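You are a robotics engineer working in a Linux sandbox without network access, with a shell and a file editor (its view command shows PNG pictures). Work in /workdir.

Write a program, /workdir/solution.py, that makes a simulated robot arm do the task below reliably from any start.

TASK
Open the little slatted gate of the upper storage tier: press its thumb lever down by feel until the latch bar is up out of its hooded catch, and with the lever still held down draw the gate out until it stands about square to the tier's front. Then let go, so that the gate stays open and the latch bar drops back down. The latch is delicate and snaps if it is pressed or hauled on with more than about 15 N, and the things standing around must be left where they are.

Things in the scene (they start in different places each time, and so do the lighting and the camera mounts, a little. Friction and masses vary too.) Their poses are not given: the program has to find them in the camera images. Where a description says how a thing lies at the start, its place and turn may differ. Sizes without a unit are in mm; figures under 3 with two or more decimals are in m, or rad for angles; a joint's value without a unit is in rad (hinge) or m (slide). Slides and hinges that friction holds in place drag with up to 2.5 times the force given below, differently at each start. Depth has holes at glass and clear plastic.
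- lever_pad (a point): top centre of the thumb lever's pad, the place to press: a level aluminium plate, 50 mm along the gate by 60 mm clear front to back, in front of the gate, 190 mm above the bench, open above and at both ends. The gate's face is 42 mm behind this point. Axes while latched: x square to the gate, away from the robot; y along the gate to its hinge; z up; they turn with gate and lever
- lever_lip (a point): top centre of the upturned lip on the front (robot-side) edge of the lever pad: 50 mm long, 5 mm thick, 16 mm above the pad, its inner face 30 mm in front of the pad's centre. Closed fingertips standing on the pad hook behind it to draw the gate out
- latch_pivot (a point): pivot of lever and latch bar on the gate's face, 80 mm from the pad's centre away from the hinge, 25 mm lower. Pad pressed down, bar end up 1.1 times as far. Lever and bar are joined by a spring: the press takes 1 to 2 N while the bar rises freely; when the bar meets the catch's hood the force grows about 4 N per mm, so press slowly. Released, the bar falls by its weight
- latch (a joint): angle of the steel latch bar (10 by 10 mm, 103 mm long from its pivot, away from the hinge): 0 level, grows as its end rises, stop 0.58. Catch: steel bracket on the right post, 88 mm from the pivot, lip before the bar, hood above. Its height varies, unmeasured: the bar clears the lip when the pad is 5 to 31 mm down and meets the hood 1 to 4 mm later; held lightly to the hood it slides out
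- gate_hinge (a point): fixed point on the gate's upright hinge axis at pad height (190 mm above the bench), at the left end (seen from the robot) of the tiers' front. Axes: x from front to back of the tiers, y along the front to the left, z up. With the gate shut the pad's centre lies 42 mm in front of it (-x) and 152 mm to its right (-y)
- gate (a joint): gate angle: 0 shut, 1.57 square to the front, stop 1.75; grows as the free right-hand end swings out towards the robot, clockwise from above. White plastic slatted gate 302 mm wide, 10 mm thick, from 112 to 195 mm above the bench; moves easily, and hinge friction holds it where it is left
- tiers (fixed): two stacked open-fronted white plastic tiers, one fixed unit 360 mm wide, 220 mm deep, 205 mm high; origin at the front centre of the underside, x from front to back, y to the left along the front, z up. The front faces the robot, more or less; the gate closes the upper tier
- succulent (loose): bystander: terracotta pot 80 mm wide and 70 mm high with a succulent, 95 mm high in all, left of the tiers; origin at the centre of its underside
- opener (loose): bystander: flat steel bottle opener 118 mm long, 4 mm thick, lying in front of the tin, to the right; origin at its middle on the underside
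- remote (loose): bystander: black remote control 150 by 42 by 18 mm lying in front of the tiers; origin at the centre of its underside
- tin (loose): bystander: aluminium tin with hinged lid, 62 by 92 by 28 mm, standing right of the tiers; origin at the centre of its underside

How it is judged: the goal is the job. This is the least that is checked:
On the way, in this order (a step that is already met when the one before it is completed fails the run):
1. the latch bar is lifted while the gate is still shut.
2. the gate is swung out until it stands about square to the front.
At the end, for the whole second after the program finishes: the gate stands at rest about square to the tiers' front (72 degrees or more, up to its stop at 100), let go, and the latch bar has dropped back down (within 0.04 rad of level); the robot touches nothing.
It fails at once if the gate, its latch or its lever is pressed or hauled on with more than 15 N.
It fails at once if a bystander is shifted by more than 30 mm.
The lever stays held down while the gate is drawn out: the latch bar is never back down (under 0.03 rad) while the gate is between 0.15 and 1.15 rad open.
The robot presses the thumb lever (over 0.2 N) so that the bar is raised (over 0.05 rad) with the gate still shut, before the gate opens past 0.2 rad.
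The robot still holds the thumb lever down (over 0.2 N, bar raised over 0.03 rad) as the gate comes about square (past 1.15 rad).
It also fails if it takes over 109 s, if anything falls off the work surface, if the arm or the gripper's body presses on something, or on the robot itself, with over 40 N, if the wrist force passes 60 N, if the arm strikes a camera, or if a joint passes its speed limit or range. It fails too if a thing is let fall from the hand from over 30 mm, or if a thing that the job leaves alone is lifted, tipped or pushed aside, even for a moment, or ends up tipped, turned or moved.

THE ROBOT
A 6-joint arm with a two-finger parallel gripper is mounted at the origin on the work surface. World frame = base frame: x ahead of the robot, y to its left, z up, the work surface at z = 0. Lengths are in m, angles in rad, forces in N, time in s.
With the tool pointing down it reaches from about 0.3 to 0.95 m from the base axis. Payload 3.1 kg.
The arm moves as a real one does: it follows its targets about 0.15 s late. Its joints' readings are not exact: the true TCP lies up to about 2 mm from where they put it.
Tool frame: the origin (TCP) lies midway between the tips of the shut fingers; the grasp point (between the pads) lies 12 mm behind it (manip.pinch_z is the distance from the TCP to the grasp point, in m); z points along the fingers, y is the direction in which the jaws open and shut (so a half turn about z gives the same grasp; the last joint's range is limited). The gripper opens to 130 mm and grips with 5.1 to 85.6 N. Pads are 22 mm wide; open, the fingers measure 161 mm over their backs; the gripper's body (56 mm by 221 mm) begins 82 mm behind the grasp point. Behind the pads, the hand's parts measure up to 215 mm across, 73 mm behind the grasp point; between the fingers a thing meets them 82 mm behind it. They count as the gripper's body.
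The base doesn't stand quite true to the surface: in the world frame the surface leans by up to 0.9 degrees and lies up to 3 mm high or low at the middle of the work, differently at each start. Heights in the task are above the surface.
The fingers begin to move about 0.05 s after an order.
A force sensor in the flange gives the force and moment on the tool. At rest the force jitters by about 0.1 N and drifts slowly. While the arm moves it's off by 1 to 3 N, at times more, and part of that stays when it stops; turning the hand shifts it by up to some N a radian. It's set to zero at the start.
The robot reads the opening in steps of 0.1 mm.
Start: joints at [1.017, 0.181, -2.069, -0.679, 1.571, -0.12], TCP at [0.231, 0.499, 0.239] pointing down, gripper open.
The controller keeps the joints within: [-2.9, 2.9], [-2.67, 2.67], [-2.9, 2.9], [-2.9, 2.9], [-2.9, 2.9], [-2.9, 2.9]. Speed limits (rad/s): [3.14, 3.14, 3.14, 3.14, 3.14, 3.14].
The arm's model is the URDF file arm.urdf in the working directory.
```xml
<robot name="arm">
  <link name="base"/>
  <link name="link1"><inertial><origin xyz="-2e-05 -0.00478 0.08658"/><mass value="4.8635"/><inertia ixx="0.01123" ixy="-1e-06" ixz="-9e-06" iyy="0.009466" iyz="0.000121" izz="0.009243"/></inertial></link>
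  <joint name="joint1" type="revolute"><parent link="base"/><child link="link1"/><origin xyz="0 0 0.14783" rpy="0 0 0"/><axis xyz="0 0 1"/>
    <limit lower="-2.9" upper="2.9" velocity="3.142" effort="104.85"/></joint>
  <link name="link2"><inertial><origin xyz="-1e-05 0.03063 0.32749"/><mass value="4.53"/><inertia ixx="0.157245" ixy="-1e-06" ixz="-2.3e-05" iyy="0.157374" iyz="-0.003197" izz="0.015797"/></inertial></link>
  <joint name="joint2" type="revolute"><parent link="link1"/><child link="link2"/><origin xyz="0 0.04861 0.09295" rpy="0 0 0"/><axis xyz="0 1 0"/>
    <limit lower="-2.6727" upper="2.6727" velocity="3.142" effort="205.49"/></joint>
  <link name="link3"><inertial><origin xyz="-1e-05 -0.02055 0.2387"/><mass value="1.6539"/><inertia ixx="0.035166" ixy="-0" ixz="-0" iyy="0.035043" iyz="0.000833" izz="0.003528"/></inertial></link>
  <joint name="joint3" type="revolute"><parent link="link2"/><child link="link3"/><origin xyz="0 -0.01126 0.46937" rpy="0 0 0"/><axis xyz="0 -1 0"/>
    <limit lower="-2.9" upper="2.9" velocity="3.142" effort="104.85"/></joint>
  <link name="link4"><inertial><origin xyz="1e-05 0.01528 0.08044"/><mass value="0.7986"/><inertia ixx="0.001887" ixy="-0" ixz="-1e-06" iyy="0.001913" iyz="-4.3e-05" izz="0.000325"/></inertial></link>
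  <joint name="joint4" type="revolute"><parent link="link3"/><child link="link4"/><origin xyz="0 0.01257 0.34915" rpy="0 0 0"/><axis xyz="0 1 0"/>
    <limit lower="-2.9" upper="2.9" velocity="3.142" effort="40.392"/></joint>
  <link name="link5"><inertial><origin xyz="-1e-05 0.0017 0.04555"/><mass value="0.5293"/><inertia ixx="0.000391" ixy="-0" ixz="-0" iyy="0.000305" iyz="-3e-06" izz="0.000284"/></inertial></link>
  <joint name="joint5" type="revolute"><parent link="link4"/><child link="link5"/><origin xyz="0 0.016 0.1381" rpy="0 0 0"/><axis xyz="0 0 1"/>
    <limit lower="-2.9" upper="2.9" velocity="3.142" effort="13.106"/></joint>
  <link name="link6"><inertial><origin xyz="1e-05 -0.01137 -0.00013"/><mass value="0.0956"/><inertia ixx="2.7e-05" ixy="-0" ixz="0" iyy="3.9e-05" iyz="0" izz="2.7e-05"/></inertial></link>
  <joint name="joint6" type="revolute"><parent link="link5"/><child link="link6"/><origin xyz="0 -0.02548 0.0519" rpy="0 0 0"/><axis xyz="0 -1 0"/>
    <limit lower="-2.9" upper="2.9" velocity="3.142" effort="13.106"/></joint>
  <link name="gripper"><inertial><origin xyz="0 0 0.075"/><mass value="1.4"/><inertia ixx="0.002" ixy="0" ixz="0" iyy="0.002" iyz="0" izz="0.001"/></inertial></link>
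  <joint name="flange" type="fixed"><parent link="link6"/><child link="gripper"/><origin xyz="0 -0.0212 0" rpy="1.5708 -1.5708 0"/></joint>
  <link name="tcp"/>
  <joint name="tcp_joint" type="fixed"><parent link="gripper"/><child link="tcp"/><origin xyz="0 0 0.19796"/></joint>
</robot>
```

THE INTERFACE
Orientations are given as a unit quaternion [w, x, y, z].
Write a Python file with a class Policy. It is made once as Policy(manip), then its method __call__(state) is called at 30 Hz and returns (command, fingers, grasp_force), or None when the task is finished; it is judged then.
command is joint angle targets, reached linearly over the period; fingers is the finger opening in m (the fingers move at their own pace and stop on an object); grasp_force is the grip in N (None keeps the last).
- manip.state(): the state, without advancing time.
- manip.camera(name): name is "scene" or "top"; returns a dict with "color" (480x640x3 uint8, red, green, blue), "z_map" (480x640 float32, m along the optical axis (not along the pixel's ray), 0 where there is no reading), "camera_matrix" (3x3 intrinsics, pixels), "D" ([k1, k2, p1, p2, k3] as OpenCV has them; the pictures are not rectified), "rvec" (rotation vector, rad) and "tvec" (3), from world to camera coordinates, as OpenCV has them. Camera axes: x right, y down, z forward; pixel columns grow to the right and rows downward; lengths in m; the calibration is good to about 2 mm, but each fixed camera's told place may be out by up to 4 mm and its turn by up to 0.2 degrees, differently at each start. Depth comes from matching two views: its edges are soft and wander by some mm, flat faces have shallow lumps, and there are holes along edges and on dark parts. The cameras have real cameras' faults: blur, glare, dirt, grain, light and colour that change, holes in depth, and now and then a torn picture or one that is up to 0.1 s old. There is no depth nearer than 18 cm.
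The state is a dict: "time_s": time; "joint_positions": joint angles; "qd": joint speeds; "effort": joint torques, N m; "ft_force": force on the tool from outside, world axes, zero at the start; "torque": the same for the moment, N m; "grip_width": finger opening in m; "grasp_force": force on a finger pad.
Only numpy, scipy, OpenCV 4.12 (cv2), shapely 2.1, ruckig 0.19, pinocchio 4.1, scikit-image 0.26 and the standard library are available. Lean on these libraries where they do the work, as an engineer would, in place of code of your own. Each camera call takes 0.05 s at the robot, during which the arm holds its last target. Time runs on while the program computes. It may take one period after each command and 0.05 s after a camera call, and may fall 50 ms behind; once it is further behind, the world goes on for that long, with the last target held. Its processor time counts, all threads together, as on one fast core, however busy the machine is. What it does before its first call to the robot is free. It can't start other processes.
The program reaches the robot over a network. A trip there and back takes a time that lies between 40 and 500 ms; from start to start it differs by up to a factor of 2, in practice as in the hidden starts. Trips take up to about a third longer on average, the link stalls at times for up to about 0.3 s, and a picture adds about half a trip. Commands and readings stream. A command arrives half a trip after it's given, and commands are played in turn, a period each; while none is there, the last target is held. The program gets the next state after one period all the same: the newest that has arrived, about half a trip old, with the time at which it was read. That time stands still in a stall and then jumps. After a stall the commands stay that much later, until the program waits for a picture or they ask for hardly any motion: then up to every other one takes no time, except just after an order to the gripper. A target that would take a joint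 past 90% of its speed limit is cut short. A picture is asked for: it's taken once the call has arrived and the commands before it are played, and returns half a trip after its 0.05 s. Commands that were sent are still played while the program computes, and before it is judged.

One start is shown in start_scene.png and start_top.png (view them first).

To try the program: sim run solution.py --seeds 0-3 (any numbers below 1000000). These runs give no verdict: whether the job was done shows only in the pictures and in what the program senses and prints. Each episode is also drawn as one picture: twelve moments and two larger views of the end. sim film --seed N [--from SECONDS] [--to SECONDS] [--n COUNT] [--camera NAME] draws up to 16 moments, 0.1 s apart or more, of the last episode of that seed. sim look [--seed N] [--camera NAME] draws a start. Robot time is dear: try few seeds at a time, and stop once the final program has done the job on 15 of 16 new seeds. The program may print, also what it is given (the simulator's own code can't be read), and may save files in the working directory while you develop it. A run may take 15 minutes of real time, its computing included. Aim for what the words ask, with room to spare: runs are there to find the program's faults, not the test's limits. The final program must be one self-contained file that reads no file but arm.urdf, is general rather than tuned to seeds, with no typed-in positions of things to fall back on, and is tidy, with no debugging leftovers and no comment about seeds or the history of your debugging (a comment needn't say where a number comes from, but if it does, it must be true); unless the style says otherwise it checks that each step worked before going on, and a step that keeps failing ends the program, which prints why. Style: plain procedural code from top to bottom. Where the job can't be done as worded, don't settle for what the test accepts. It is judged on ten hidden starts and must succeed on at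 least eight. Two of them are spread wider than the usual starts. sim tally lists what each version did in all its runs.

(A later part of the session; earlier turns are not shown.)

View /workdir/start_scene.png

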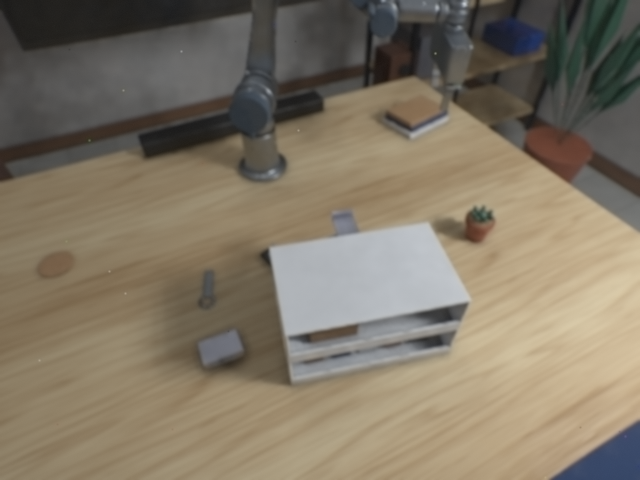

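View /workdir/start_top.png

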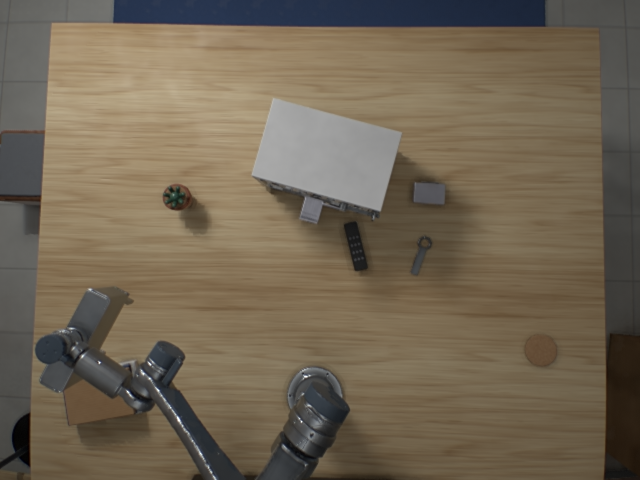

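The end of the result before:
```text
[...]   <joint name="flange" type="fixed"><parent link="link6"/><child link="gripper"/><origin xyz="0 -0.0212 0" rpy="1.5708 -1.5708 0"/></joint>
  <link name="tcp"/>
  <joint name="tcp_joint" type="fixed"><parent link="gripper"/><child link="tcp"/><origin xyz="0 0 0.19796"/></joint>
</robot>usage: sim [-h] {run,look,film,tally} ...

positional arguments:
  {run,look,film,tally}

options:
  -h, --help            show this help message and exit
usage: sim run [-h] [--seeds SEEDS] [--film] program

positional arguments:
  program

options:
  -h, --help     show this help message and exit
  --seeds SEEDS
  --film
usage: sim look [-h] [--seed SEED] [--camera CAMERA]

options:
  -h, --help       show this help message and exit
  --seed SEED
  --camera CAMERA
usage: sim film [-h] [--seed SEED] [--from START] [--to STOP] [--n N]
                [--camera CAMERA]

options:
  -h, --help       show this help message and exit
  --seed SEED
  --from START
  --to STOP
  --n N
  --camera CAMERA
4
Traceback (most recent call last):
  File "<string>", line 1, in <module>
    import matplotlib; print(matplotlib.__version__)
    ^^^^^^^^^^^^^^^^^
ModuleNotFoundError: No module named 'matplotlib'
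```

```bash
cd /workdir; mkdir -p dev; cat > dev/cap.py <<'E'
import numpy as np, pickle, time, os
class Policy:
    def __init__(s, m):
        s.m=m; s.n=0; s.log=[]; s.p=[]
    def __call__(s, st):
        s.n+=1
        if s.n==1:
            print(st, [a for a in dir(s.m) if a[0]!='_'], s.m.pinch_z)
            for i in range(4):
                s.p.append({c:s.m.camera(c) for c in ('top','scene')})
                print(s.m.state()['time_s'])
            k=0
            while True:
                try:
                    f=open(f'/workdir/dev/cap{k}.pkl','xb'); break
                except FileExistsError: k+=1
            pickle.dump(s.p,f); f.close(); print('saved',k)
        if s.n>3: return None
        return st['joint_positions'],0.13,None
E
sim run dev/cap.py --seeds 0-3; ls dev pics; sim look --seed 1
```

```text
seed 0: ran (5.45 s)
  peaks (forces smoothed over 0.04 s; joint_speed as a share of its limit): {'wrist_N': 0.12, 'joint_speed': 0.0}
  printed:
    {'time_s': 0.0, 'joint_positions': array([ 1.01686955,  0.18483836, -2.06934613, -0.67673547,  1.57275993,
           -0.12013976]), 'qd': array([ 8.27930627e-05, -2.99390830e-04, -6.60467744e-04, -6.02413423e-04,
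           -6.89341045e-04, -1.79328722e-04]), 'effort': array([-1.88671065e+00, -2.21495716e+01,  1.84006578e+01, -4.44149603e+00,
            8.77040803e-02,  1.16436514e-02]), 'ft_force': array([0., 0., 0.]), 'torque': array([-8.57585861e-05, -1.20665070e-03,  7.29915560e-04]), 'grasp_force': 0.0, 'grip_width': 0.13035} ['Unreachable', 'camera', 'pinch_z', 'state'] 0.0115
    0.8167
    1.7917
    2.8
    3.775
    saved 1
seed 1: ran (5.49 s)
  peaks (forces smoothed over 0.04 s; joint_speed as a share of its limit): {'wrist_N': 0.04, 'joint_speed': 0.0}
  printed:
    {'time_s': 0.0, 'joint_positions': array([ 1.01840646,  0.18082129, -2.06938183, -0.67680543,  1.5735206 ,
           -0.12005715]), 'qd': array([-3.89528003e-05,  2.38904685e-04, -3.65191743e-04,  4.81378066e-04,
            1.29159467e-03,  6.86030484e-04]), 'effort': array([ -0.23210733, -26.28693763,  18.61528056,  -4.48899256,
             0.12934778,   0.0270308 ]), 'ft_force': array([0., 0., 0.]), 'torque': array([0.01398577, 0.00932331, 0.00526999]), 'grasp_force': 0.0, 'grip_width': 0.13035} ['Unreachable', 'camera', 'pinch_z', 'state'] 0.0115
    0.8
    1.8583
    2.8083
    3.7917
    saved 0
seed 2: ran (6.97 s)
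  peaks (forces smoothed over 0.04 s; joint_speed as a share of its limit): {'wrist_N': 0.03, 'joint_speed': 0.0}
  printed:
    {'time_s': 0.0, 'joint_positions': array([ 1.01714902,  0.18082046, -2.07344713, -0.67679179,  1.5724945 ,
           -0.12004764]), 'qd': array([-0.00033657, -0.00054899,  0.00060425,  0.00061731,  0.00080785,
           -0.00085948]), 'effort': array([-1.21213227e+00, -2.67215335e+01,  1.45927720e+01, -4.40605680e+00,
            8.04991058e-02, -2.08010482e-02]), 'ft_force': array([0., 0., 0.]), 'torque': array([-0.0002147 ,  0.00203183,  0.00153219]), 'grasp_force': 0.0, 'grip_width': 0.13035} ['Unreachable', 'camera', 'pinch_z', 'state'] 0.0115
    1.1
    2.425
    3.8083
    5.1833
    saved 3
seed 3: ran (6.47 s)
  peaks (forces smoothed over 0.04 s; joint_speed as a share of its limit): {'wrist_N': 0.31, 'joint_speed': 0.0}
  printed:
    {'time_s': 0.0, 'joint_positions': array([ 1.01540953,  0.1848648 , -2.07348419, -0.67682239,  1.56824849,
           -0.12012323]), 'qd': array([-0.00087097,  0.00284078, -0.00237609,  0.00312061, -0.00013517,
           -0.00048335]), 'effort': array([ 2.78034774e-01, -2.22688970e+01,  1.45190532e+01, -4.33828250e+00,
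            1.30626001e-01, -4.13585513e-03]), 'ft_force': array([0., 0., 0.]), 'torque': array([-0.01101022,  0.0017245 ,  0.00839337]), 'grasp_force': 0.0, 'grip_width': 0.13035} ['Unreachable', 'camera', 'pinch_z', 'state'] 0.0115
    1.025
    2.2417
    3.4417
    4.675
    saved 2
seed 0 drawn, picture: /workdir/pics/film_4_0.png
seed 1 drawn, picture: /workdir/pics/film_4_1.png
seed 2 drawn, picture: /workdir/pics/film_4_2.png
seed 3 drawn, picture: /workdir/pics/film_4_3.png
4 run
dev:
cap.py
cap0.pkl
cap1.pkl
cap2.pkl
cap3.pkl

pics:
film_4_0.png
film_4_1.png
film_4_2.png
film_4_3.png
picture: /workdir/pics/look_1.png
```

```bash
cd /workdir; cat > dev/v.py <<'E'
import numpy as np, pickle, cv2
np.set_printoptions(precision=4,suppress=True)
rows=[]
def cloud(p):
    K=p['camera_matrix'];u,v=np.meshgrid(np.arange(640.),np.arange(480.))
    r=cv2.undistortPoints(np.stack([u,v],-1).reshape(-1,1,2),K,np.array(p['D'])).reshape(480,640,2)
    R=cv2.Rodrigues(np.array(p['rvec']))[0];z=p['z_map']
    P=np.dstack([r*z[...,None],z]); return (P-p['tvec'])@R
for k in range(4):
    P=pickle.load(open(f'dev/cap{k}.pkl','rb'));row=[]
    for c in('top','scene'):
        p=P[0][c];R=cv2.Rodrigues(np.array(p['rvec']))[0]
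        print(c,p['camera_matrix'].ravel(),p['D'],-R.T@p['tvec'])
        W=cloud(p);h=W[...,2]
        m=(abs(h-.205)<.01)&(W[...,0]>.4)&(abs(W[...,1])<.4)&(W[...,0]<1.1)
        v,u=np.nonzero(m);cu,cv=int(np.median(u)),int(np.median(v));s=100 if c=='top' else 130
        sl=np.s_[max(cv-s,0):cv+s,cu-s:cu+s]
        hc=cv2.applyColorMap(np.clip((h-.12)/.1*255,0,255).astype('u1'),cv2.COLORMAP_TURBO);hc[p['z_map']==0]=0
        row+=[cv2.resize(p['color'][sl][...,::-1],(500,500),interpolation=cv2.INTER_CUBIC),cv2.resize(hc[sl],(500,500),interpolation=0)]
    rows.append(np.hstack(row))
cv2.imwrite('dev/v.png',np.vstack(rows))
E
python dev/v.py
```

View /workdir/dev/v.png

View /workdir/pics/film_4_0.png

View /workdir/pics/look_1.png

```text
top [479.2   0.  321.4   0.  479.2 210.7   0.    0.    1. ] [ 0.16 -0.22  0.    0.    0.  ] [ 0.4317 -0.0285  1.4727]
scene [425.72   0.   319.5    0.   425.72 239.5    0.     0.     1.  ] [-0.05  0.06  0.    0.    0.  ] [ 1.1519 -0.3686  0.8396]
top [479.2   0.  321.4   0.  479.2 210.7   0.    0.    1. ] [ 0.16 -0.22  0.    0.    0.  ] [ 0.4288 -0.0516  1.4516]
scene [425.72   0.   319.5    0.   425.72 239.5    0.     0.     1.  ] [-0.05  0.06  0.    0.    0.  ] [ 1.1397 -0.3547  0.8836]
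top [479.2   0.  321.4   0.  479.2 210.7   0.    0.    1. ] [ 0.16 -0.22  0.    0.    0.  ] [ 0.4144 -0.035   1.4723]
scene [425.72   0.   319.5    0.   425.72 239.5    0.     0.     1.  ] [-0.05  0.06  0.    0.    0.  ] [ 1.145  -0.3624  0.8783]
top [479.2   0.  321.4   0.  479.2 210.7   0.    0.    1. ] [ 0.16 -0.22  0.    0.    0.  ] [ 0.4192 -0.0271  1.474 ]
scene [425.72   0.   319.5    0.   425.72 239.5    0.     0.     1.  ] [-0.05  0.06  0.    0.    0.  ] [ 1.1572 -0.3518  0.8693]
```

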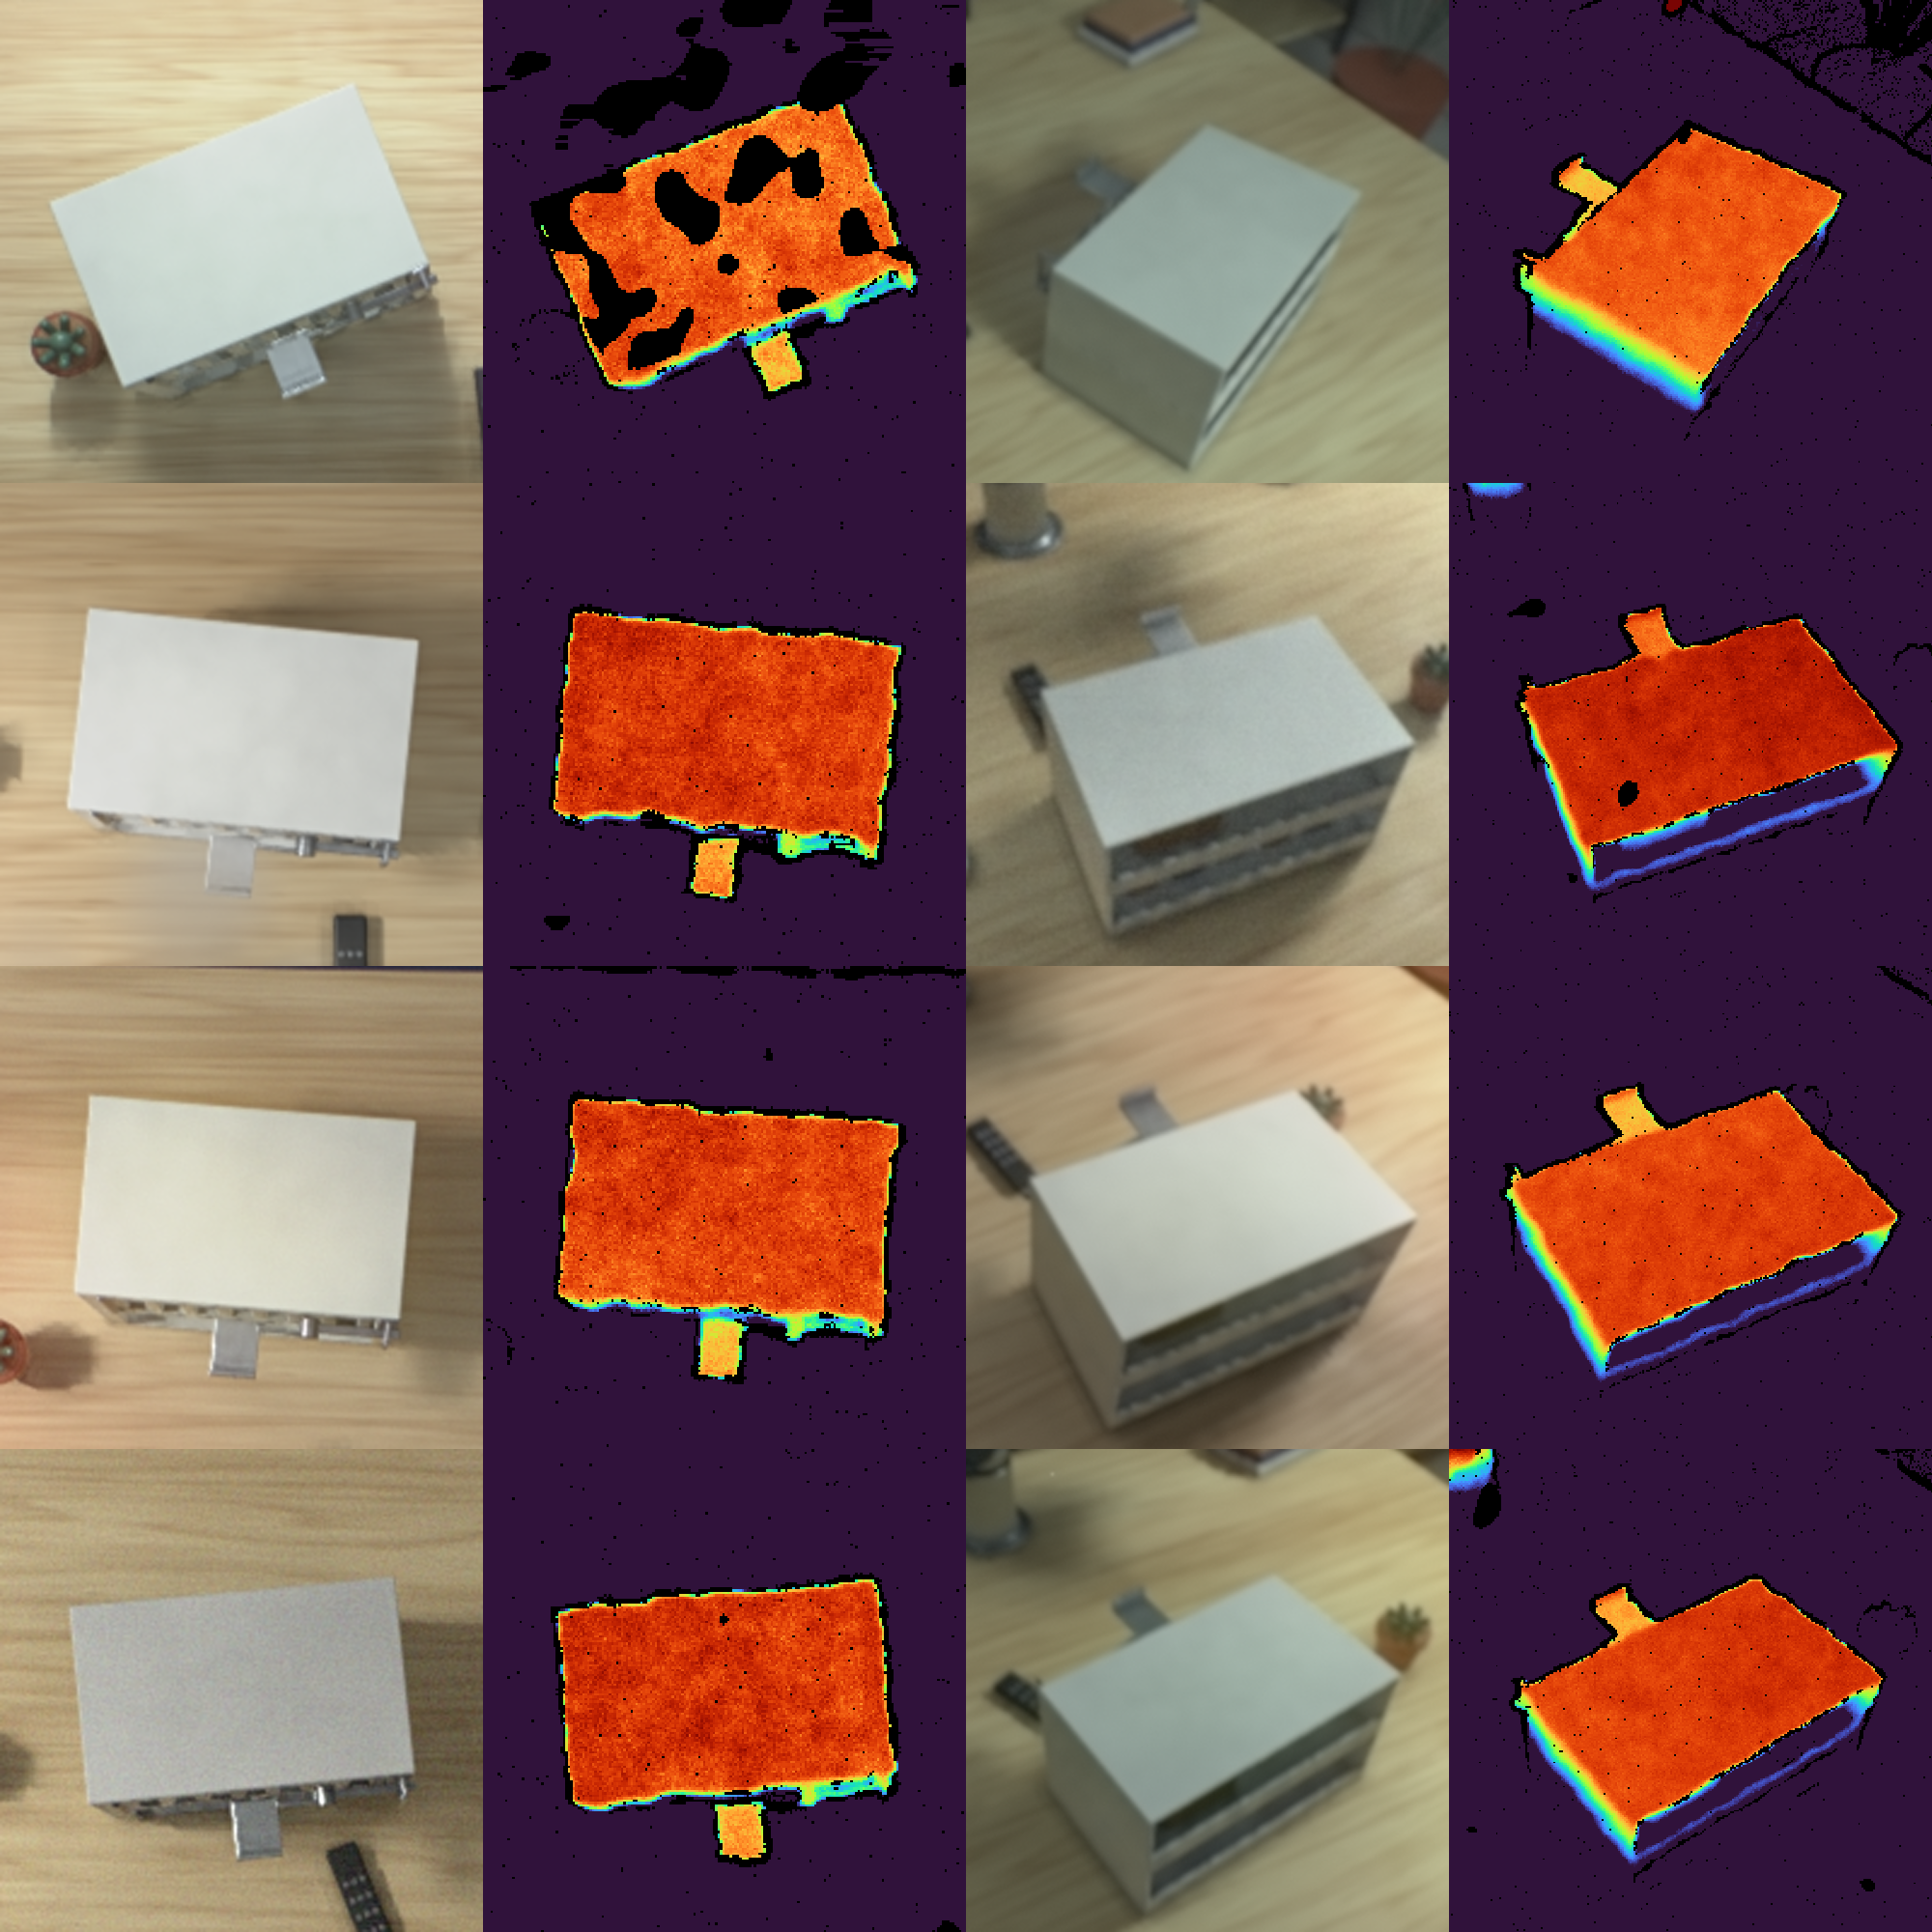

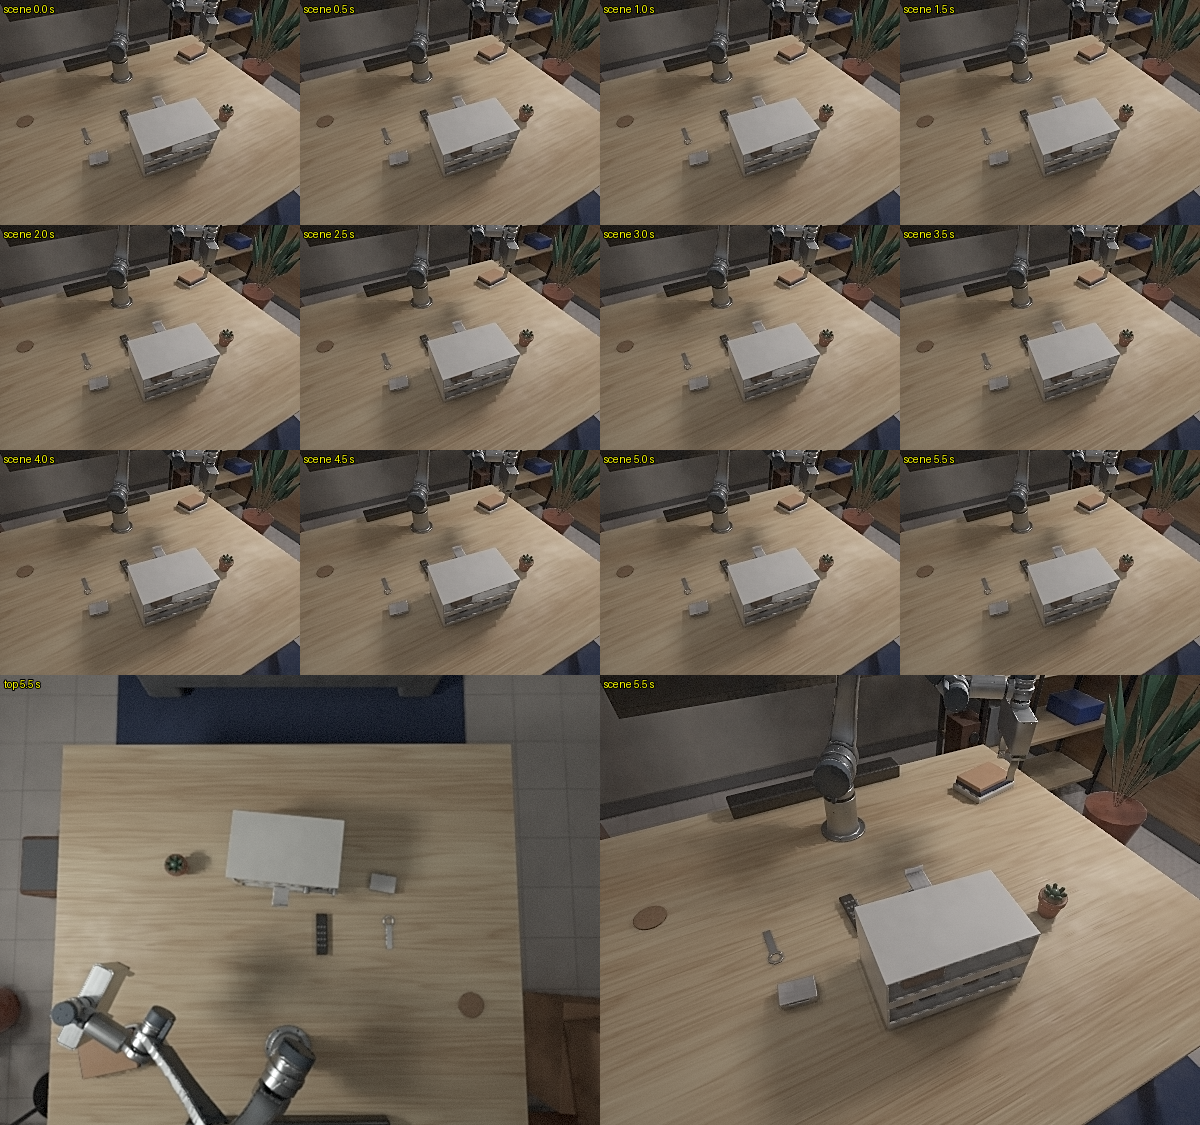

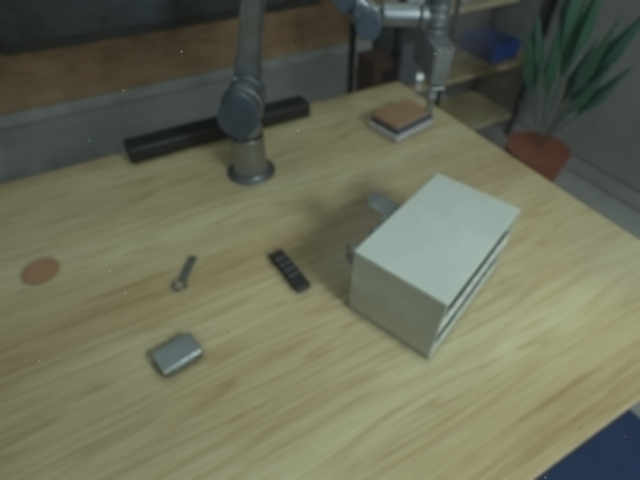

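```bash
cd /workdir; cat > dev/per.py <<'E'
import numpy as np, pickle, cv2, time, glob
from scipy import optimize, special
np.set_printoptions(precision=4,suppress=True)
def rot2(a): return np.array([[np.cos(a),-np.sin(a)],[np.sin(a),np.cos(a)]])
def view(ps):
    p=ps[0];K=p['camera_matrix'];u,v=np.meshgrid(np.arange(640.),np.arange(480.))
    r=cv2.undistortPoints(np.stack([u,v],-1).reshape(-1,1,2),K,np.array(p['D'])).reshape(480,640,2)
    R=cv2.Rodrigues(np.array(p['rvec']))[0]
    z=np.ma.median(np.ma.masked_equal([q['z_map'] for q in ps],0),axis=0).filled(np.nan)
    rays=np.dstack([r,np.ones((480,640))])@R; eye=-R.T@p['tvec']
    return eye,rays,eye+rays*z[...,None]
def plane(P,z0):
    c=np.array([0,0,z0]);A=np.c_[P[:,:2],np.ones(len(P))]
    for t in(.025,.01,.005):
        m=abs(A@c-P[:,2])<t;c=np.linalg.lstsq(A[m],P[m,2],rcond=None)[0]
    return c
rows=[]
for k in range(4):
    P=pickle.load(open(f'dev/cap{k}.pkl','rb'));row=[]
    for c in('top','scene'):
        eye,rays,W=view([p[c] for p in P[:3]])
        Q=W[::4,::4].reshape(-1,3);Q=Q[(Q[:,0]>.15)&(Q[:,0]<.95)&(abs(Q[:,1])<.55)]
        b=plane(Q,0);n=np.array([-b[0],-b[1],1]);h=W@n-b[2]
        m=((abs(h-.205)<.009)&(W[...,0]>.25)).astype('u1')
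        m=cv2.morphologyEx(m,cv2.MORPH_OPEN,np.ones((5,5)))
        N,L,S,_=cv2.connectedComponentsWithStats(m);m=L==1+S[1:,4].argmax()
        ht=np.median(h[m])
        def cut(H): return eye+rays*((H+b[2]-eye@n)/(rays@n))[...,None]
        X=cut(ht)
        (cx,cy),(w,l),a=cv2.minAreaRect(X[m][:,:2].astype('f4'));a=np.radians(a)+(np.pi/2 if w>l else 0);a=(a+np.pi/2)%np.pi-np.pi/2
        half=np.array([.11,.18])
        def sd(p,xy,half): return (abs((xy-p[:2])@rot2(p[2]))-half).max(-1)
        p0=np.array([cx,cy,a]);near=(abs(sd(p0,X[...,:2],half))<.025)&np.isfinite(h)
        xy=X[near][:,:2];y=(h[near]>ht-.009)*1.
        r=optimize.least_squares(lambda p:special.expit(-(sd(p,xy,half)-p[3])/.002)-y,np.r_[p0,0]).x
        # colour
        gx,gy=np.meshgrid(np.arange(-.22,.14,.001),np.arange(-.22,.22,.001),indexing='ij')
        p=P[0][c]
        def ortho(H,img):
            G=np.dstack([gx,gy])@rot2(r[2]).T+r[:2];G=np.dstack([G,G@b[:2]+b[2]+H])
            uv=cv2.projectPoints(G.reshape(-1,3),np.array(p['rvec']),np.array(p['tvec']),p['camera_matrix'],np.array(p['D']))[0].reshape(*gx.shape,2).astype('f4')
            return cv2.remap(img,uv,None,cv2.INTER_CUBIC)
        col=np.mean([q[c]['color'] for q in P],0).astype('f4')
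        o=ortho(ht,col)
        def edge(prof,i0):
            g=np.linalg.norm(np.gradient(prof,axis=0),axis=1);return int(g[i0-8:i0+9].argmax()-8)
        e=[edge(o[:,60:140].mean(1),110),edge(o[:,300:380].mean(1),110),edge(o[:,60:140].mean(1),330),edge(o[:,300:380].mean(1),330),edge(o[130:310].mean(0),40),edge(o[130:310].mean(0),400)]
        Xp=cut(ht-.015);loc=(Xp[...,:2]-r[:2])@rot2(r[2])+[.11,0]
        pm=(abs(h-ht+.012)<.015)&(loc[...,0]<-.025)&(loc[...,0]>-.12)&(abs(loc[...,1])<.05)
        print(k,c,b,'ht %.4f'%ht,r,'edges',e,'pad',np.percentile(loc[pm],[2,50,98],axis=0).T.ravel()*1000, 'z %.4f'%(r[:2]@b[:2]+b[2]+ht), '%.4f'%np.median(h[pm]))
        o=np.clip(ortho(ht-.015,col),0,255).astype('u1')[:160,:,::-1][::-1,::-1]
        o=cv2.resize(o,None,fx=2,fy=2)
        for x in (0,-42,-77): cv2.line(o,(380,2*(50-x)),(390,2*(50-x)),(0,0,255))
        cv2.line(o,(440,280),(440,300),(0,0,255))
        row.append(o)
    rows.append(np.hstack(row))
cv2.imwrite('dev/v.png',np.vstack(rows))
E
python dev/per.py
```

View /workdir/dev/v.png

```text
0 top [-0.0139  0.0031  0.0035] ht 0.2050 [ 0.6742  0.2088  0.3774 -0.0046] edges [1, 3, 1, 3, -1, -2] pad [-66.9537 -46.646  -25.9577 -19.0619  -0.0884  19.2213] z 0.1998 0.1895
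0 scene [-0.0117  0.0013  0.0037] ht 0.2048 [0.6806 0.1935 0.3731 0.    ] edges [2, 3, 3, 3, 6, 6] pad [-83.9259 -55.2464 -26.2624 -19.0801   5.4919  35.2449] z 0.2008 0.1890
1 top [0.     0.01   0.0013] ht 0.2052 [ 0.6839  0.0029 -0.0974 -0.0048] edges [-1, 2, 1, 1, -1, -1] pad [-72.4178 -49.7148 -25.8854 -19.7059  -0.2322  18.9219] z 0.2066 0.1909
1 scene [-0.0041  0.0105  0.0084] ht 0.2054 [ 0.6793 -0.0025 -0.1074 -0.0013] edges [0, -1, 2, 0, 3, 3] pad [-91.0123 -58.9219 -26.2688 -22.9487   0.971   26.4222] z 0.2110 0.1921
2 top [ 0.0149  0.002  -0.0122] ht 0.2053 [ 0.7621  0.0661 -0.0479 -0.0036] edges [-1, 2, 1, 2, -2, -1] pad [-71.7159 -49.4411 -25.999  -22.8955  -2.6656  18.2343] z 0.2045 0.1903
2 scene [ 0.0152  0.0033 -0.012 ] ht 0.2049 [ 0.761   0.0627 -0.0498 -0.0011] edges [1, 2, 2, 2, 5, 5] pad [-88.1151 -56.8537 -26.0955 -20.3786   3.8246  28.4903] z 0.2046 0.1899
3 top [ 0.0039  0.01   -0.001 ] ht 0.2049 [ 0.6695  0.052   0.1137 -0.0048] edges [2, 2, 2, 0, 0, 0] pad [-72.95   -49.0083 -26.4435 -20.6564  -0.5244  20.4741] z 0.2069 0.1897
3 scene [ 0.0028  0.0142 -0.0007] ht 0.2041 [ 0.6677  0.0486  0.1162 -0.0013] edges [0, 1, 2, 1, 5, 4] pad [-89.9057 -56.9479 -26.3361 -21.6472   3.3994  28.024 ] z 0.2060 0.1892
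```

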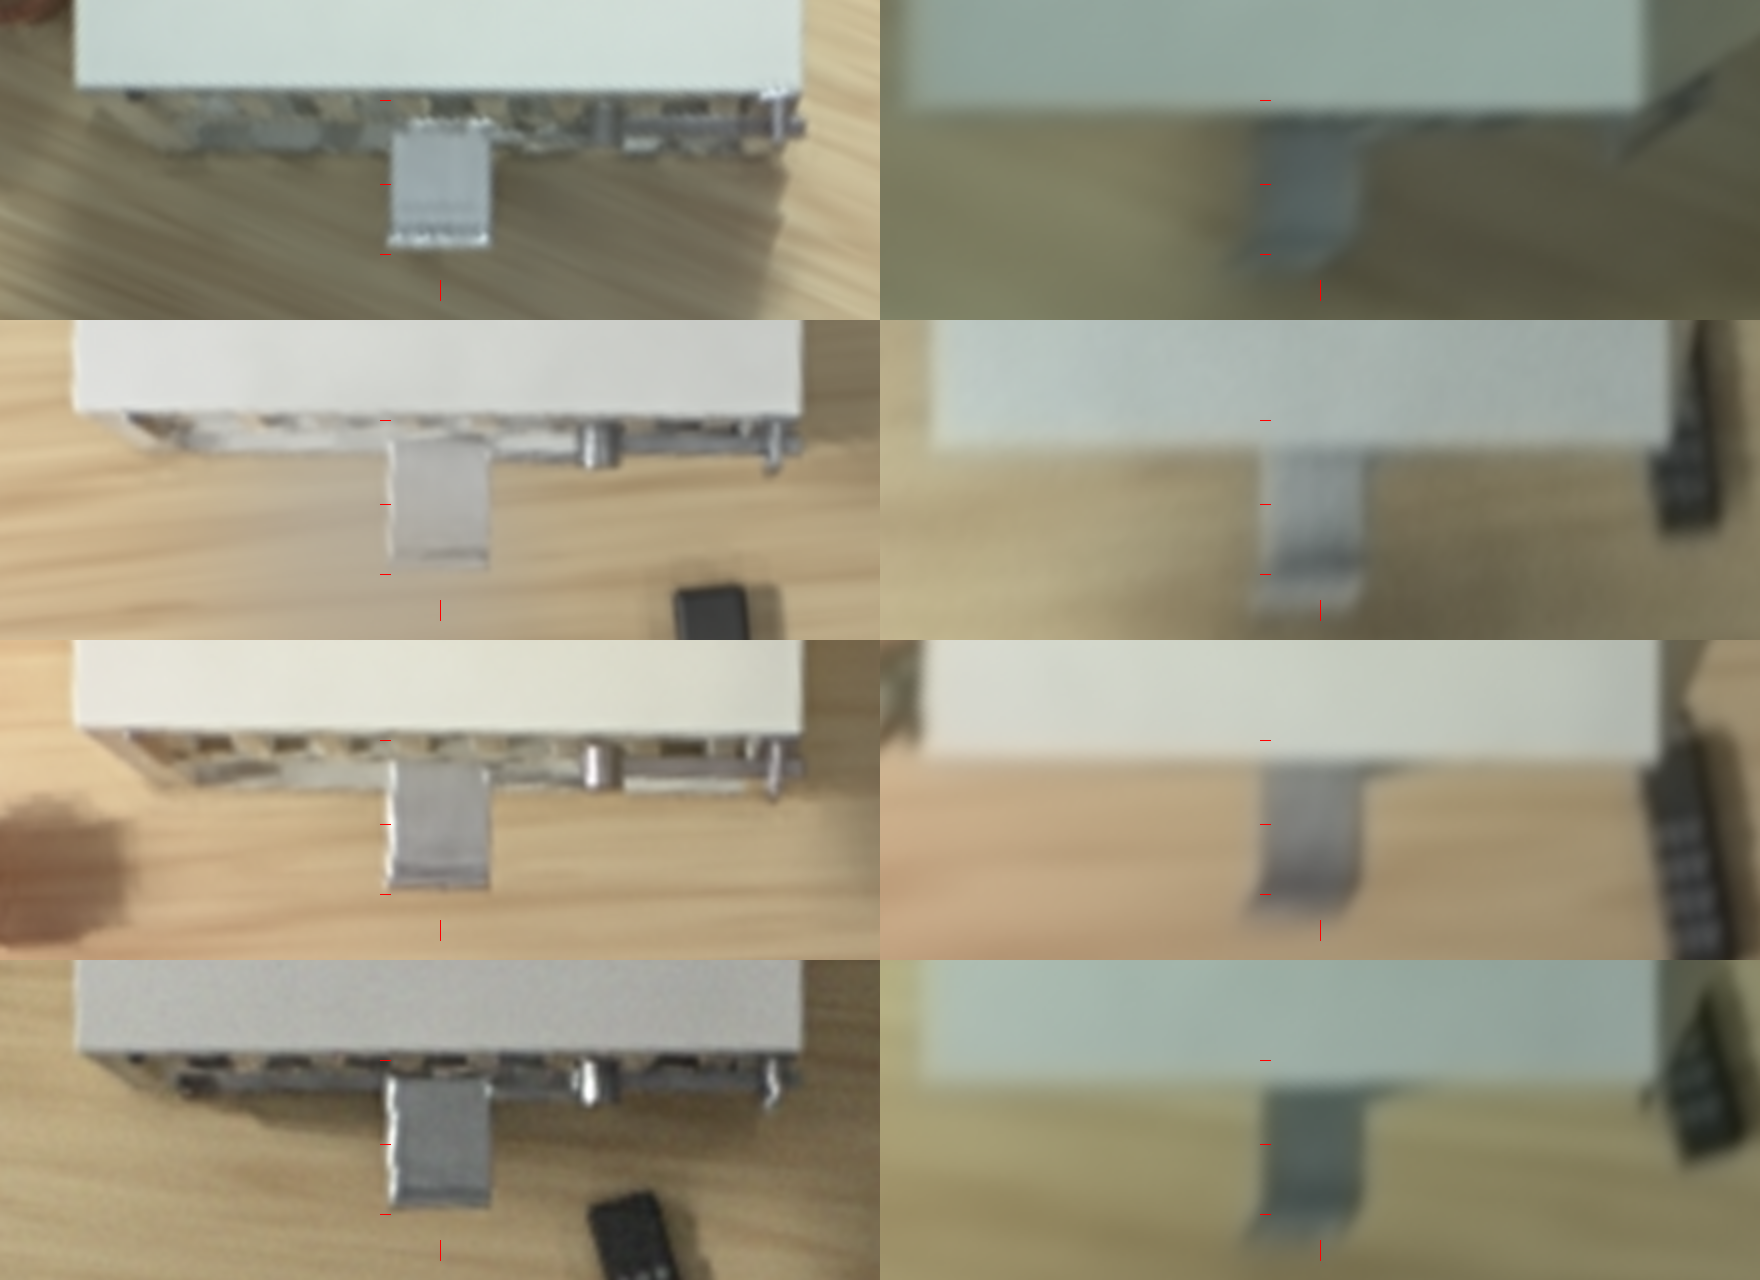

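```bash
cd /workdir; cat > solution.py <<'E'
"""Open the latched gate of the upper tier: press its lever by feel, swing it out, let go."""
import os
from collections import deque
from types import SimpleNamespace

import cv2
import numpy as np
import pinocchio as pin
from scipy import ndimage, optimize, special

DT = 1 / 30

TIERS_HALF = np.array([0.110, 0.180])
TIERS_HEIGHT = 0.205
PAD_HEIGHT = 0.190
PAD = np.array([-0.042, -0.152, 0.0])
STAND = PAD + [-0.009, 0.005, 0.0]
GRIP_FORCE = 25.0


class StepFailed(Exception):
    """A step did not work and the job cannot go on."""


def turn(angle):
    """Rotation about z."""
    return pin.rpy.rpyToMatrix(0.0, 0.0, float(angle))


# ---------------------------------------------------------------- seeing

def look(manip, name, count):
    """Median of several pictures from one camera, with each pixel's ray and world point."""
    shots = [manip.camera(name) for _ in range(count)]
    view = SimpleNamespace(**{key: np.asarray(shots[0][key], float)
                              for key in ("camera_matrix", "D", "rvec", "tvec")})
    view.colour = np.median([s["color"] for s in shots], axis=0).astype(np.float32)
    depths = np.ma.masked_equal([s["z_map"] for s in shots], 0)
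    depth = np.ma.median(depths, axis=0).filled(np.nan)
    pixels = np.dstack(np.indices(depth.shape, dtype=float)[::-1])
    flat = cv2.undistortPoints(pixels.reshape(-1, 1, 2), view.camera_matrix, view.D)
    rotation = cv2.Rodrigues(view.rvec)[0]
    view.eye = -rotation.T @ view.tvec
    view.rays = np.dstack([flat.reshape(pixels.shape), np.ones(depth.shape)]) @ rotation
    view.points = view.eye + view.rays * depth[..., None]
    return view


def fit_bench(view):
    """The bench as a plane z = a x + b y + c; returns (a, b, c)."""
    points = view.points[::4, ::4].reshape(-1, 3)
    points = points[(points[:, 0] > 0.1) & (np.hypot(points[:, 0], points[:, 1]) < 1.0)]
    design = np.c_[points[:, :2], np.ones(len(points))]
    plane = np.zeros(3)
    for band in (0.025, 0.010, 0.005):
        near = abs(design @ plane - points[:, 2]) < band
        plane = np.linalg.lstsq(design[near], points[near, 2], rcond=None)[0]
    return plane


def outside_top(pose, xy):
    """Signed distance of points from the outline of the tiers' top at pose (x, y, yaw)."""
    return (abs((xy - pose[:2]) @ turn(pose[2])[:2, :2]) - TIERS_HALF).max(axis=-1)


def top_from_depth(view, bench):
    """Pose (x, y, yaw) of the tiers' top in the depth map, or None if nothing there fits."""
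    normal = np.r_[-bench[:2], 1.0]
    above = view.points @ normal - bench[2] - TIERS_HEIGHT
    reach = (TIERS_HEIGHT + bench[2] - view.eye @ normal) / (view.rays @ normal)
    xy = view.eye[:2] + view.rays[..., :2] * reach[..., None]
    level = (abs(above) < 0.009).astype(np.uint8)
    level = cv2.morphologyEx(level, cv2.MORPH_OPEN, np.ones((5, 5)))
    count, labels, stats, _ = cv2.connectedComponentsWithStats(cv2.dilate(level, np.ones((9, 9))))
    if count < 2:
        return None
    top = (labels == 1 + stats[1:, cv2.CC_STAT_AREA].argmax()) & (level > 0)
    centre, sides, degrees = cv2.minAreaRect(xy[top].astype(np.float32))
    yaw = np.radians(degrees + 90 * (sides[0] > sides[1]))
    pose = np.r_[centre, (yaw + np.pi / 2) % np.pi - np.pi / 2]

    near = (outside_top(pose, xy) < 0.05) & (above < 0.02)
    xy, is_top = xy[near][::3], above[near][::3] > -0.009
    fit = np.r_[pose, 0.0]  # the last term takes up the swelling or shrinking of depth edges
    for softness in (0.008, 0.002):
        fit = optimize.least_squares(
            lambda p: special.expit((p[3] - outside_top(p, xy)) / softness) - is_top,
            fit, max_nfev=20).x
    inside = outside_top(fit, xy) < fit[3]
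    if abs(fit[3]) > 0.012 or (inside & is_top).sum() < 0.85 * (inside | is_top).sum():
        return None
    return fit[:3]


def snap_to_edges(view, bench, pose):
    """Refine the top's pose on the colour edges, which are truer than the depth edges."""
    along = np.linspace(-0.9, 0.9, 40)[:, None]
    sides = np.array([[1, 0], [0, 1], [-1, 0], [0, -1]])
    rim = np.vstack([(side + along * side[::-1]) * TIERS_HALF for side in sides])
    outward = np.repeat(sides, len(along), axis=0)
    offsets = np.linspace(-0.011, 0.011, 45)
    xy = (rim[:, None] + outward[:, None] * offsets[:, None]) @ turn(pose[2])[:2, :2].T + pose[:2]
    points = np.dstack([xy, xy @ bench[:2] + bench[2] + TIERS_HEIGHT])
    pixels = cv2.projectPoints(points.reshape(-1, 3), view.rvec, view.tvec,
                               view.camera_matrix, view.D)[0]
    profiles = cv2.remap(view.colour, pixels.reshape(xy.shape).astype(np.float32), None,
                         cv2.INTER_CUBIC)
    contrast = np.linalg.norm(ndimage.gaussian_filter1d(profiles, 3, axis=1, order=1), axis=2)
    seen = offsets[contrast.argmax(axis=1)]
    design = np.c_[outward, rim[:, 0] * outward[:, 1] - rim[:, 1] * outward[:, 0]]
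    fit = optimize.least_squares(lambda p: (design @ p - seen) / 0.0015, np.zeros(3), loss="cauchy")
    if np.mean(abs(fit.fun) < 1.5) < 0.5:
        return pose
    return pose + turn(pose[2]) @ fit.x


def find_hinge(manip):
    """World pose of the hinge frame, averaged over the cameras that see the tiers."""
    found = {}
    for _ in range(2):
        for name in ("top", "scene"):
            if name not in found:
                view = look(manip, name, 3)
                bench = fit_bench(view)
                pose = top_from_depth(view, bench)
                if pose is not None:
                    found[name] = np.r_[snap_to_edges(view, bench, pose), bench]
    if not found:
        raise StepFailed("neither camera shows the tiers")
    print(found)
    x, y, yaw, a, b, c = np.mean(list(found.values()), axis=0)
    axes = pin.exp3(np.array([b, -a, 0.0])) @ turn(yaw)
    top = np.array([x, y, a * x + b * y + c + TIERS_HEIGHT])
    # The pad stands before the middle of the tiers' front.
    return pin.SE3(axes, top + axes @ [-TIERS_HALF[0], -PAD[1], PAD_HEIGHT - TIERS_HEIGHT])


# ---------------------------------------------------------------- moving

def tool_pose(hinge, angle, depth):
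    """Tool pose over the pad for a gate angle, fingertips `depth` below the pad's rest level."""
    gate = turn(-angle)
    return hinge * pin.SE3(gate @ np.diag([1.0, -1.0, -1.0]) @ turn(np.pi*FLIP), gate @ STAND - [0.0, 0.0, depth])
FLIP=0

def solve_joints(arm, pose, q):
    """Inverse kinematics by damped Newton steps from q."""
    for _ in range(100):
        pin.framesForwardKinematics(arm.model, arm.data, q)
        error = pin.log6(arm.data.oMf[arm.tcp].actInv(pose)).vector
        if np.linalg.norm(error) < 1e-6:
            return q
        jacobian = pin.computeFrameJacobian(arm.model, arm.data, q, arm.tcp)
        step = np.linalg.lstsq(jacobian, error, rcond=1e-4)[0]
        q = q + step * min(1.0, 0.2 / abs(step).max())
    raise StepFailed("the lever is out of the arm's reach")


def ease(seconds):
    """Minimum-jerk progress from 0 to 1, one value a period."""
    s = np.linspace(0, 1, int(seconds / DT) + 2)[1:]
    return s ** 3 * (10 - 15 * s + 6 * s ** 2)


def aim(arm, angle, depth):
    arm.angle, arm.depth = angle, depth
    arm.q = solve_joints(arm, tool_pose(arm.hinge, angle, depth), arm.q)
    return arm.q


def glide(arm, angle, depth, seconds):
    start = np.array([arm.angle, arm.depth])
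    for s in ease(seconds):
        yield aim(arm, *(start + s * ([angle, depth] - start)))


def hold(arm, seconds):
    for _ in range(round(seconds / DT)):
        yield arm.q


def force(arm, count=3):
    return np.mean([s["ft_force"] for s in list(arm.states)[-count:]], axis=0)


def job(manip, arm):
    arm.hinge = find_hinge(manip)
    start = arm.q = np.array(arm.states[-1]["joint_positions"])
    goal = aim(arm, 0, -0.08)
    for s in ease(3.5):
        yield start + s * (goal - start)
    yield from glide(arm, 0, -0.010, 2.5)
    yield from hold(arm, 1.5)
    zero = force(arm, 10)
    while arm.depth < 0.045 and (force(arm) - zero)[2] < 4:
        yield aim(arm, 0, arm.depth + 0.0015 * DT)
    yield from hold(arm, 1.5)
    for _ in range(3):
        yield from glide(arm, 0, arm.depth + (4 - (force(arm) - zero)[2]) / 5000, 0.3)
        yield from hold(arm, 1.0)
    while arm.angle < 0.17:
        if np.linalg.norm(force(arm) - zero) > 9:
            raise StepFailed("stuck")
        yield aim(arm, arm.angle + 0.013 * DT, arm.depth)
    yield from glide(arm, 1.6, arm.depth, 12)
    yield from hold(arm, 1.0)
    yield from glide(arm, 1.57, arm.depth, 1)
    yield from glide(arm, 1.57, -0.06, 4)
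    yield from hold(arm, 1.0)


class Policy:
    def __init__(self, manip):
        model = pin.buildModelFromUrdf("arm.urdf")
        self.arm = SimpleNamespace(model=model, data=model.createData(),
                                   tcp=model.getFrameId("tcp"), states=deque(maxlen=30))
        self.steps = job(manip, self.arm)

    def __call__(self, state):
        self.arm.states.append(state)
        try:
            return next(self.steps), 0.0, GRIP_FORCE
        except StopIteration:
            return None
        except StepFailed as failure:
            print(f"Stopped: {failure}.")
            return None
E
cat > dev/off.py <<'E'
import sys,pickle,time;sys.path.insert(0,'.')
import solution as S, numpy as np
np.set_printoptions(precision=4,suppress=True)
class M:
    def __init__(s,k): s.P=pickle.load(open(f'dev/cap{k}.pkl','rb'));s.i=0
    def camera(s,n): s.i+=1;return s.P[s.i%4][n]
for k in range(4):
    m=M(k);t=time.process_time();h=S.find_hinge(m);print(time.process_time()-t,h.translation)
    a=S.Policy(m).arm
    for S.FLIP in 0,1:
        q=np.array([1.017, 0.181, -2.069, -0.679, 1.571, -0.12])
        try:
            for an in 0,.8,1.6: q=S.solve_joints(a,S.tool_pose(h,an,0),q);print(S.FLIP,q)
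        except Exception as e: print(e)
E
python dev/off.py
```

```text
{'top': array([ 0.6768,  0.2082,  0.3699, -0.0141,  0.0027,  0.0037]), 'scene': array([ 0.6809,  0.1999,  0.3688, -0.0122,  0.0013,  0.0039])}
0.326594374 [0.5212 0.3061 0.1876]
0 [ 0.1561  0.2656 -2.1429 -0.825   1.5748 -0.2132]
0 [ 0.2904  0.0981 -2.3667 -0.882   1.5765  0.7211]
0 [ 0.5522  0.133  -2.3209 -0.873   1.5794  1.7828]
1 [ 0.1561  0.2656 -2.1429 -0.825   1.5748 -3.3548]
1 [ 0.2904  0.0981 -2.3667 -0.882   1.5765 -2.4205]
1 [ 0.5522  0.133  -2.3209 -0.8731  1.5794 -1.3588]
{'top': array([ 0.6849,  0.0022, -0.1037, -0.0003,  0.0096,  0.0016]), 'scene': array([ 0.6795,  0.0006, -0.1018, -0.0043,  0.0108,  0.0086])}
0.32719720100000016 [0.5883 0.164  0.1954]
0 [-0.0871  0.2081 -2.2054 -0.8396  1.5808  0.0156]
0 [ 0.0997  0.08   -2.3682 -0.8762  1.5812  1.0024]
0 [ 0.3444  0.1736 -2.2469 -0.851   1.5812  2.0471]
1 [-0.0871  0.2081 -2.2054 -0.8396  1.5808 -3.126 ]
1 [ 0.0997  0.08   -2.3682 -0.8762  1.5812 -2.1392]
1 [ 0.3444  0.1736 -2.2469 -0.851   1.5812 -1.0945]
{'top': array([ 0.7632,  0.0647, -0.0568,  0.0149,  0.0021, -0.0122]), 'scene': array([ 0.7627,  0.0671, -0.0529,  0.0155,  0.0029, -0.0123])}
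0.318230853 [0.6617 0.2238 0.1883]
0 [ 0.0221  0.3647 -2.0062 -0.8153  1.573   0.0769]
0 [ 0.1886  0.2591 -2.1814 -0.885   1.5704  1.0434]
0 [ 0.3948  0.3423 -2.0465 -0.833   1.5673  2.0496]
1 [ 0.0221  0.3647 -2.0062 -0.8153  1.573  -3.0647]
1 [ 0.1886  0.2591 -2.1814 -0.8851  1.5704 -2.0982]
1 [ 0.3948  0.3423 -2.0465 -0.833   1.5673 -1.092 ]
{'top': array([ 0.6707,  0.0525,  0.1175,  0.0047,  0.0105, -0.0016]), 'scene': array([ 0.6688,  0.0531,  0.1174,  0.0026,  0.0144, -0.0006])}
0.316957634 [0.5428 0.191  0.1933]
0 [-0.0589  0.1919 -2.2459 -0.87    1.5834 -0.1763]
0 [ 0.0971  0.026  -2.4495 -0.9096  1.5828  0.7797]
0 [ 0.3773  0.0814 -2.384  -0.9025  1.581   1.8599]
1 [-0.0589  0.1919 -2.2459 -0.87    1.5834 -3.3179]
1 [ 0.0971  0.026  -2.4495 -0.9096  1.5828 -2.3619]
1 [ 0.3773  0.0814 -2.384  -0.9026  1.581  -1.2817]
```

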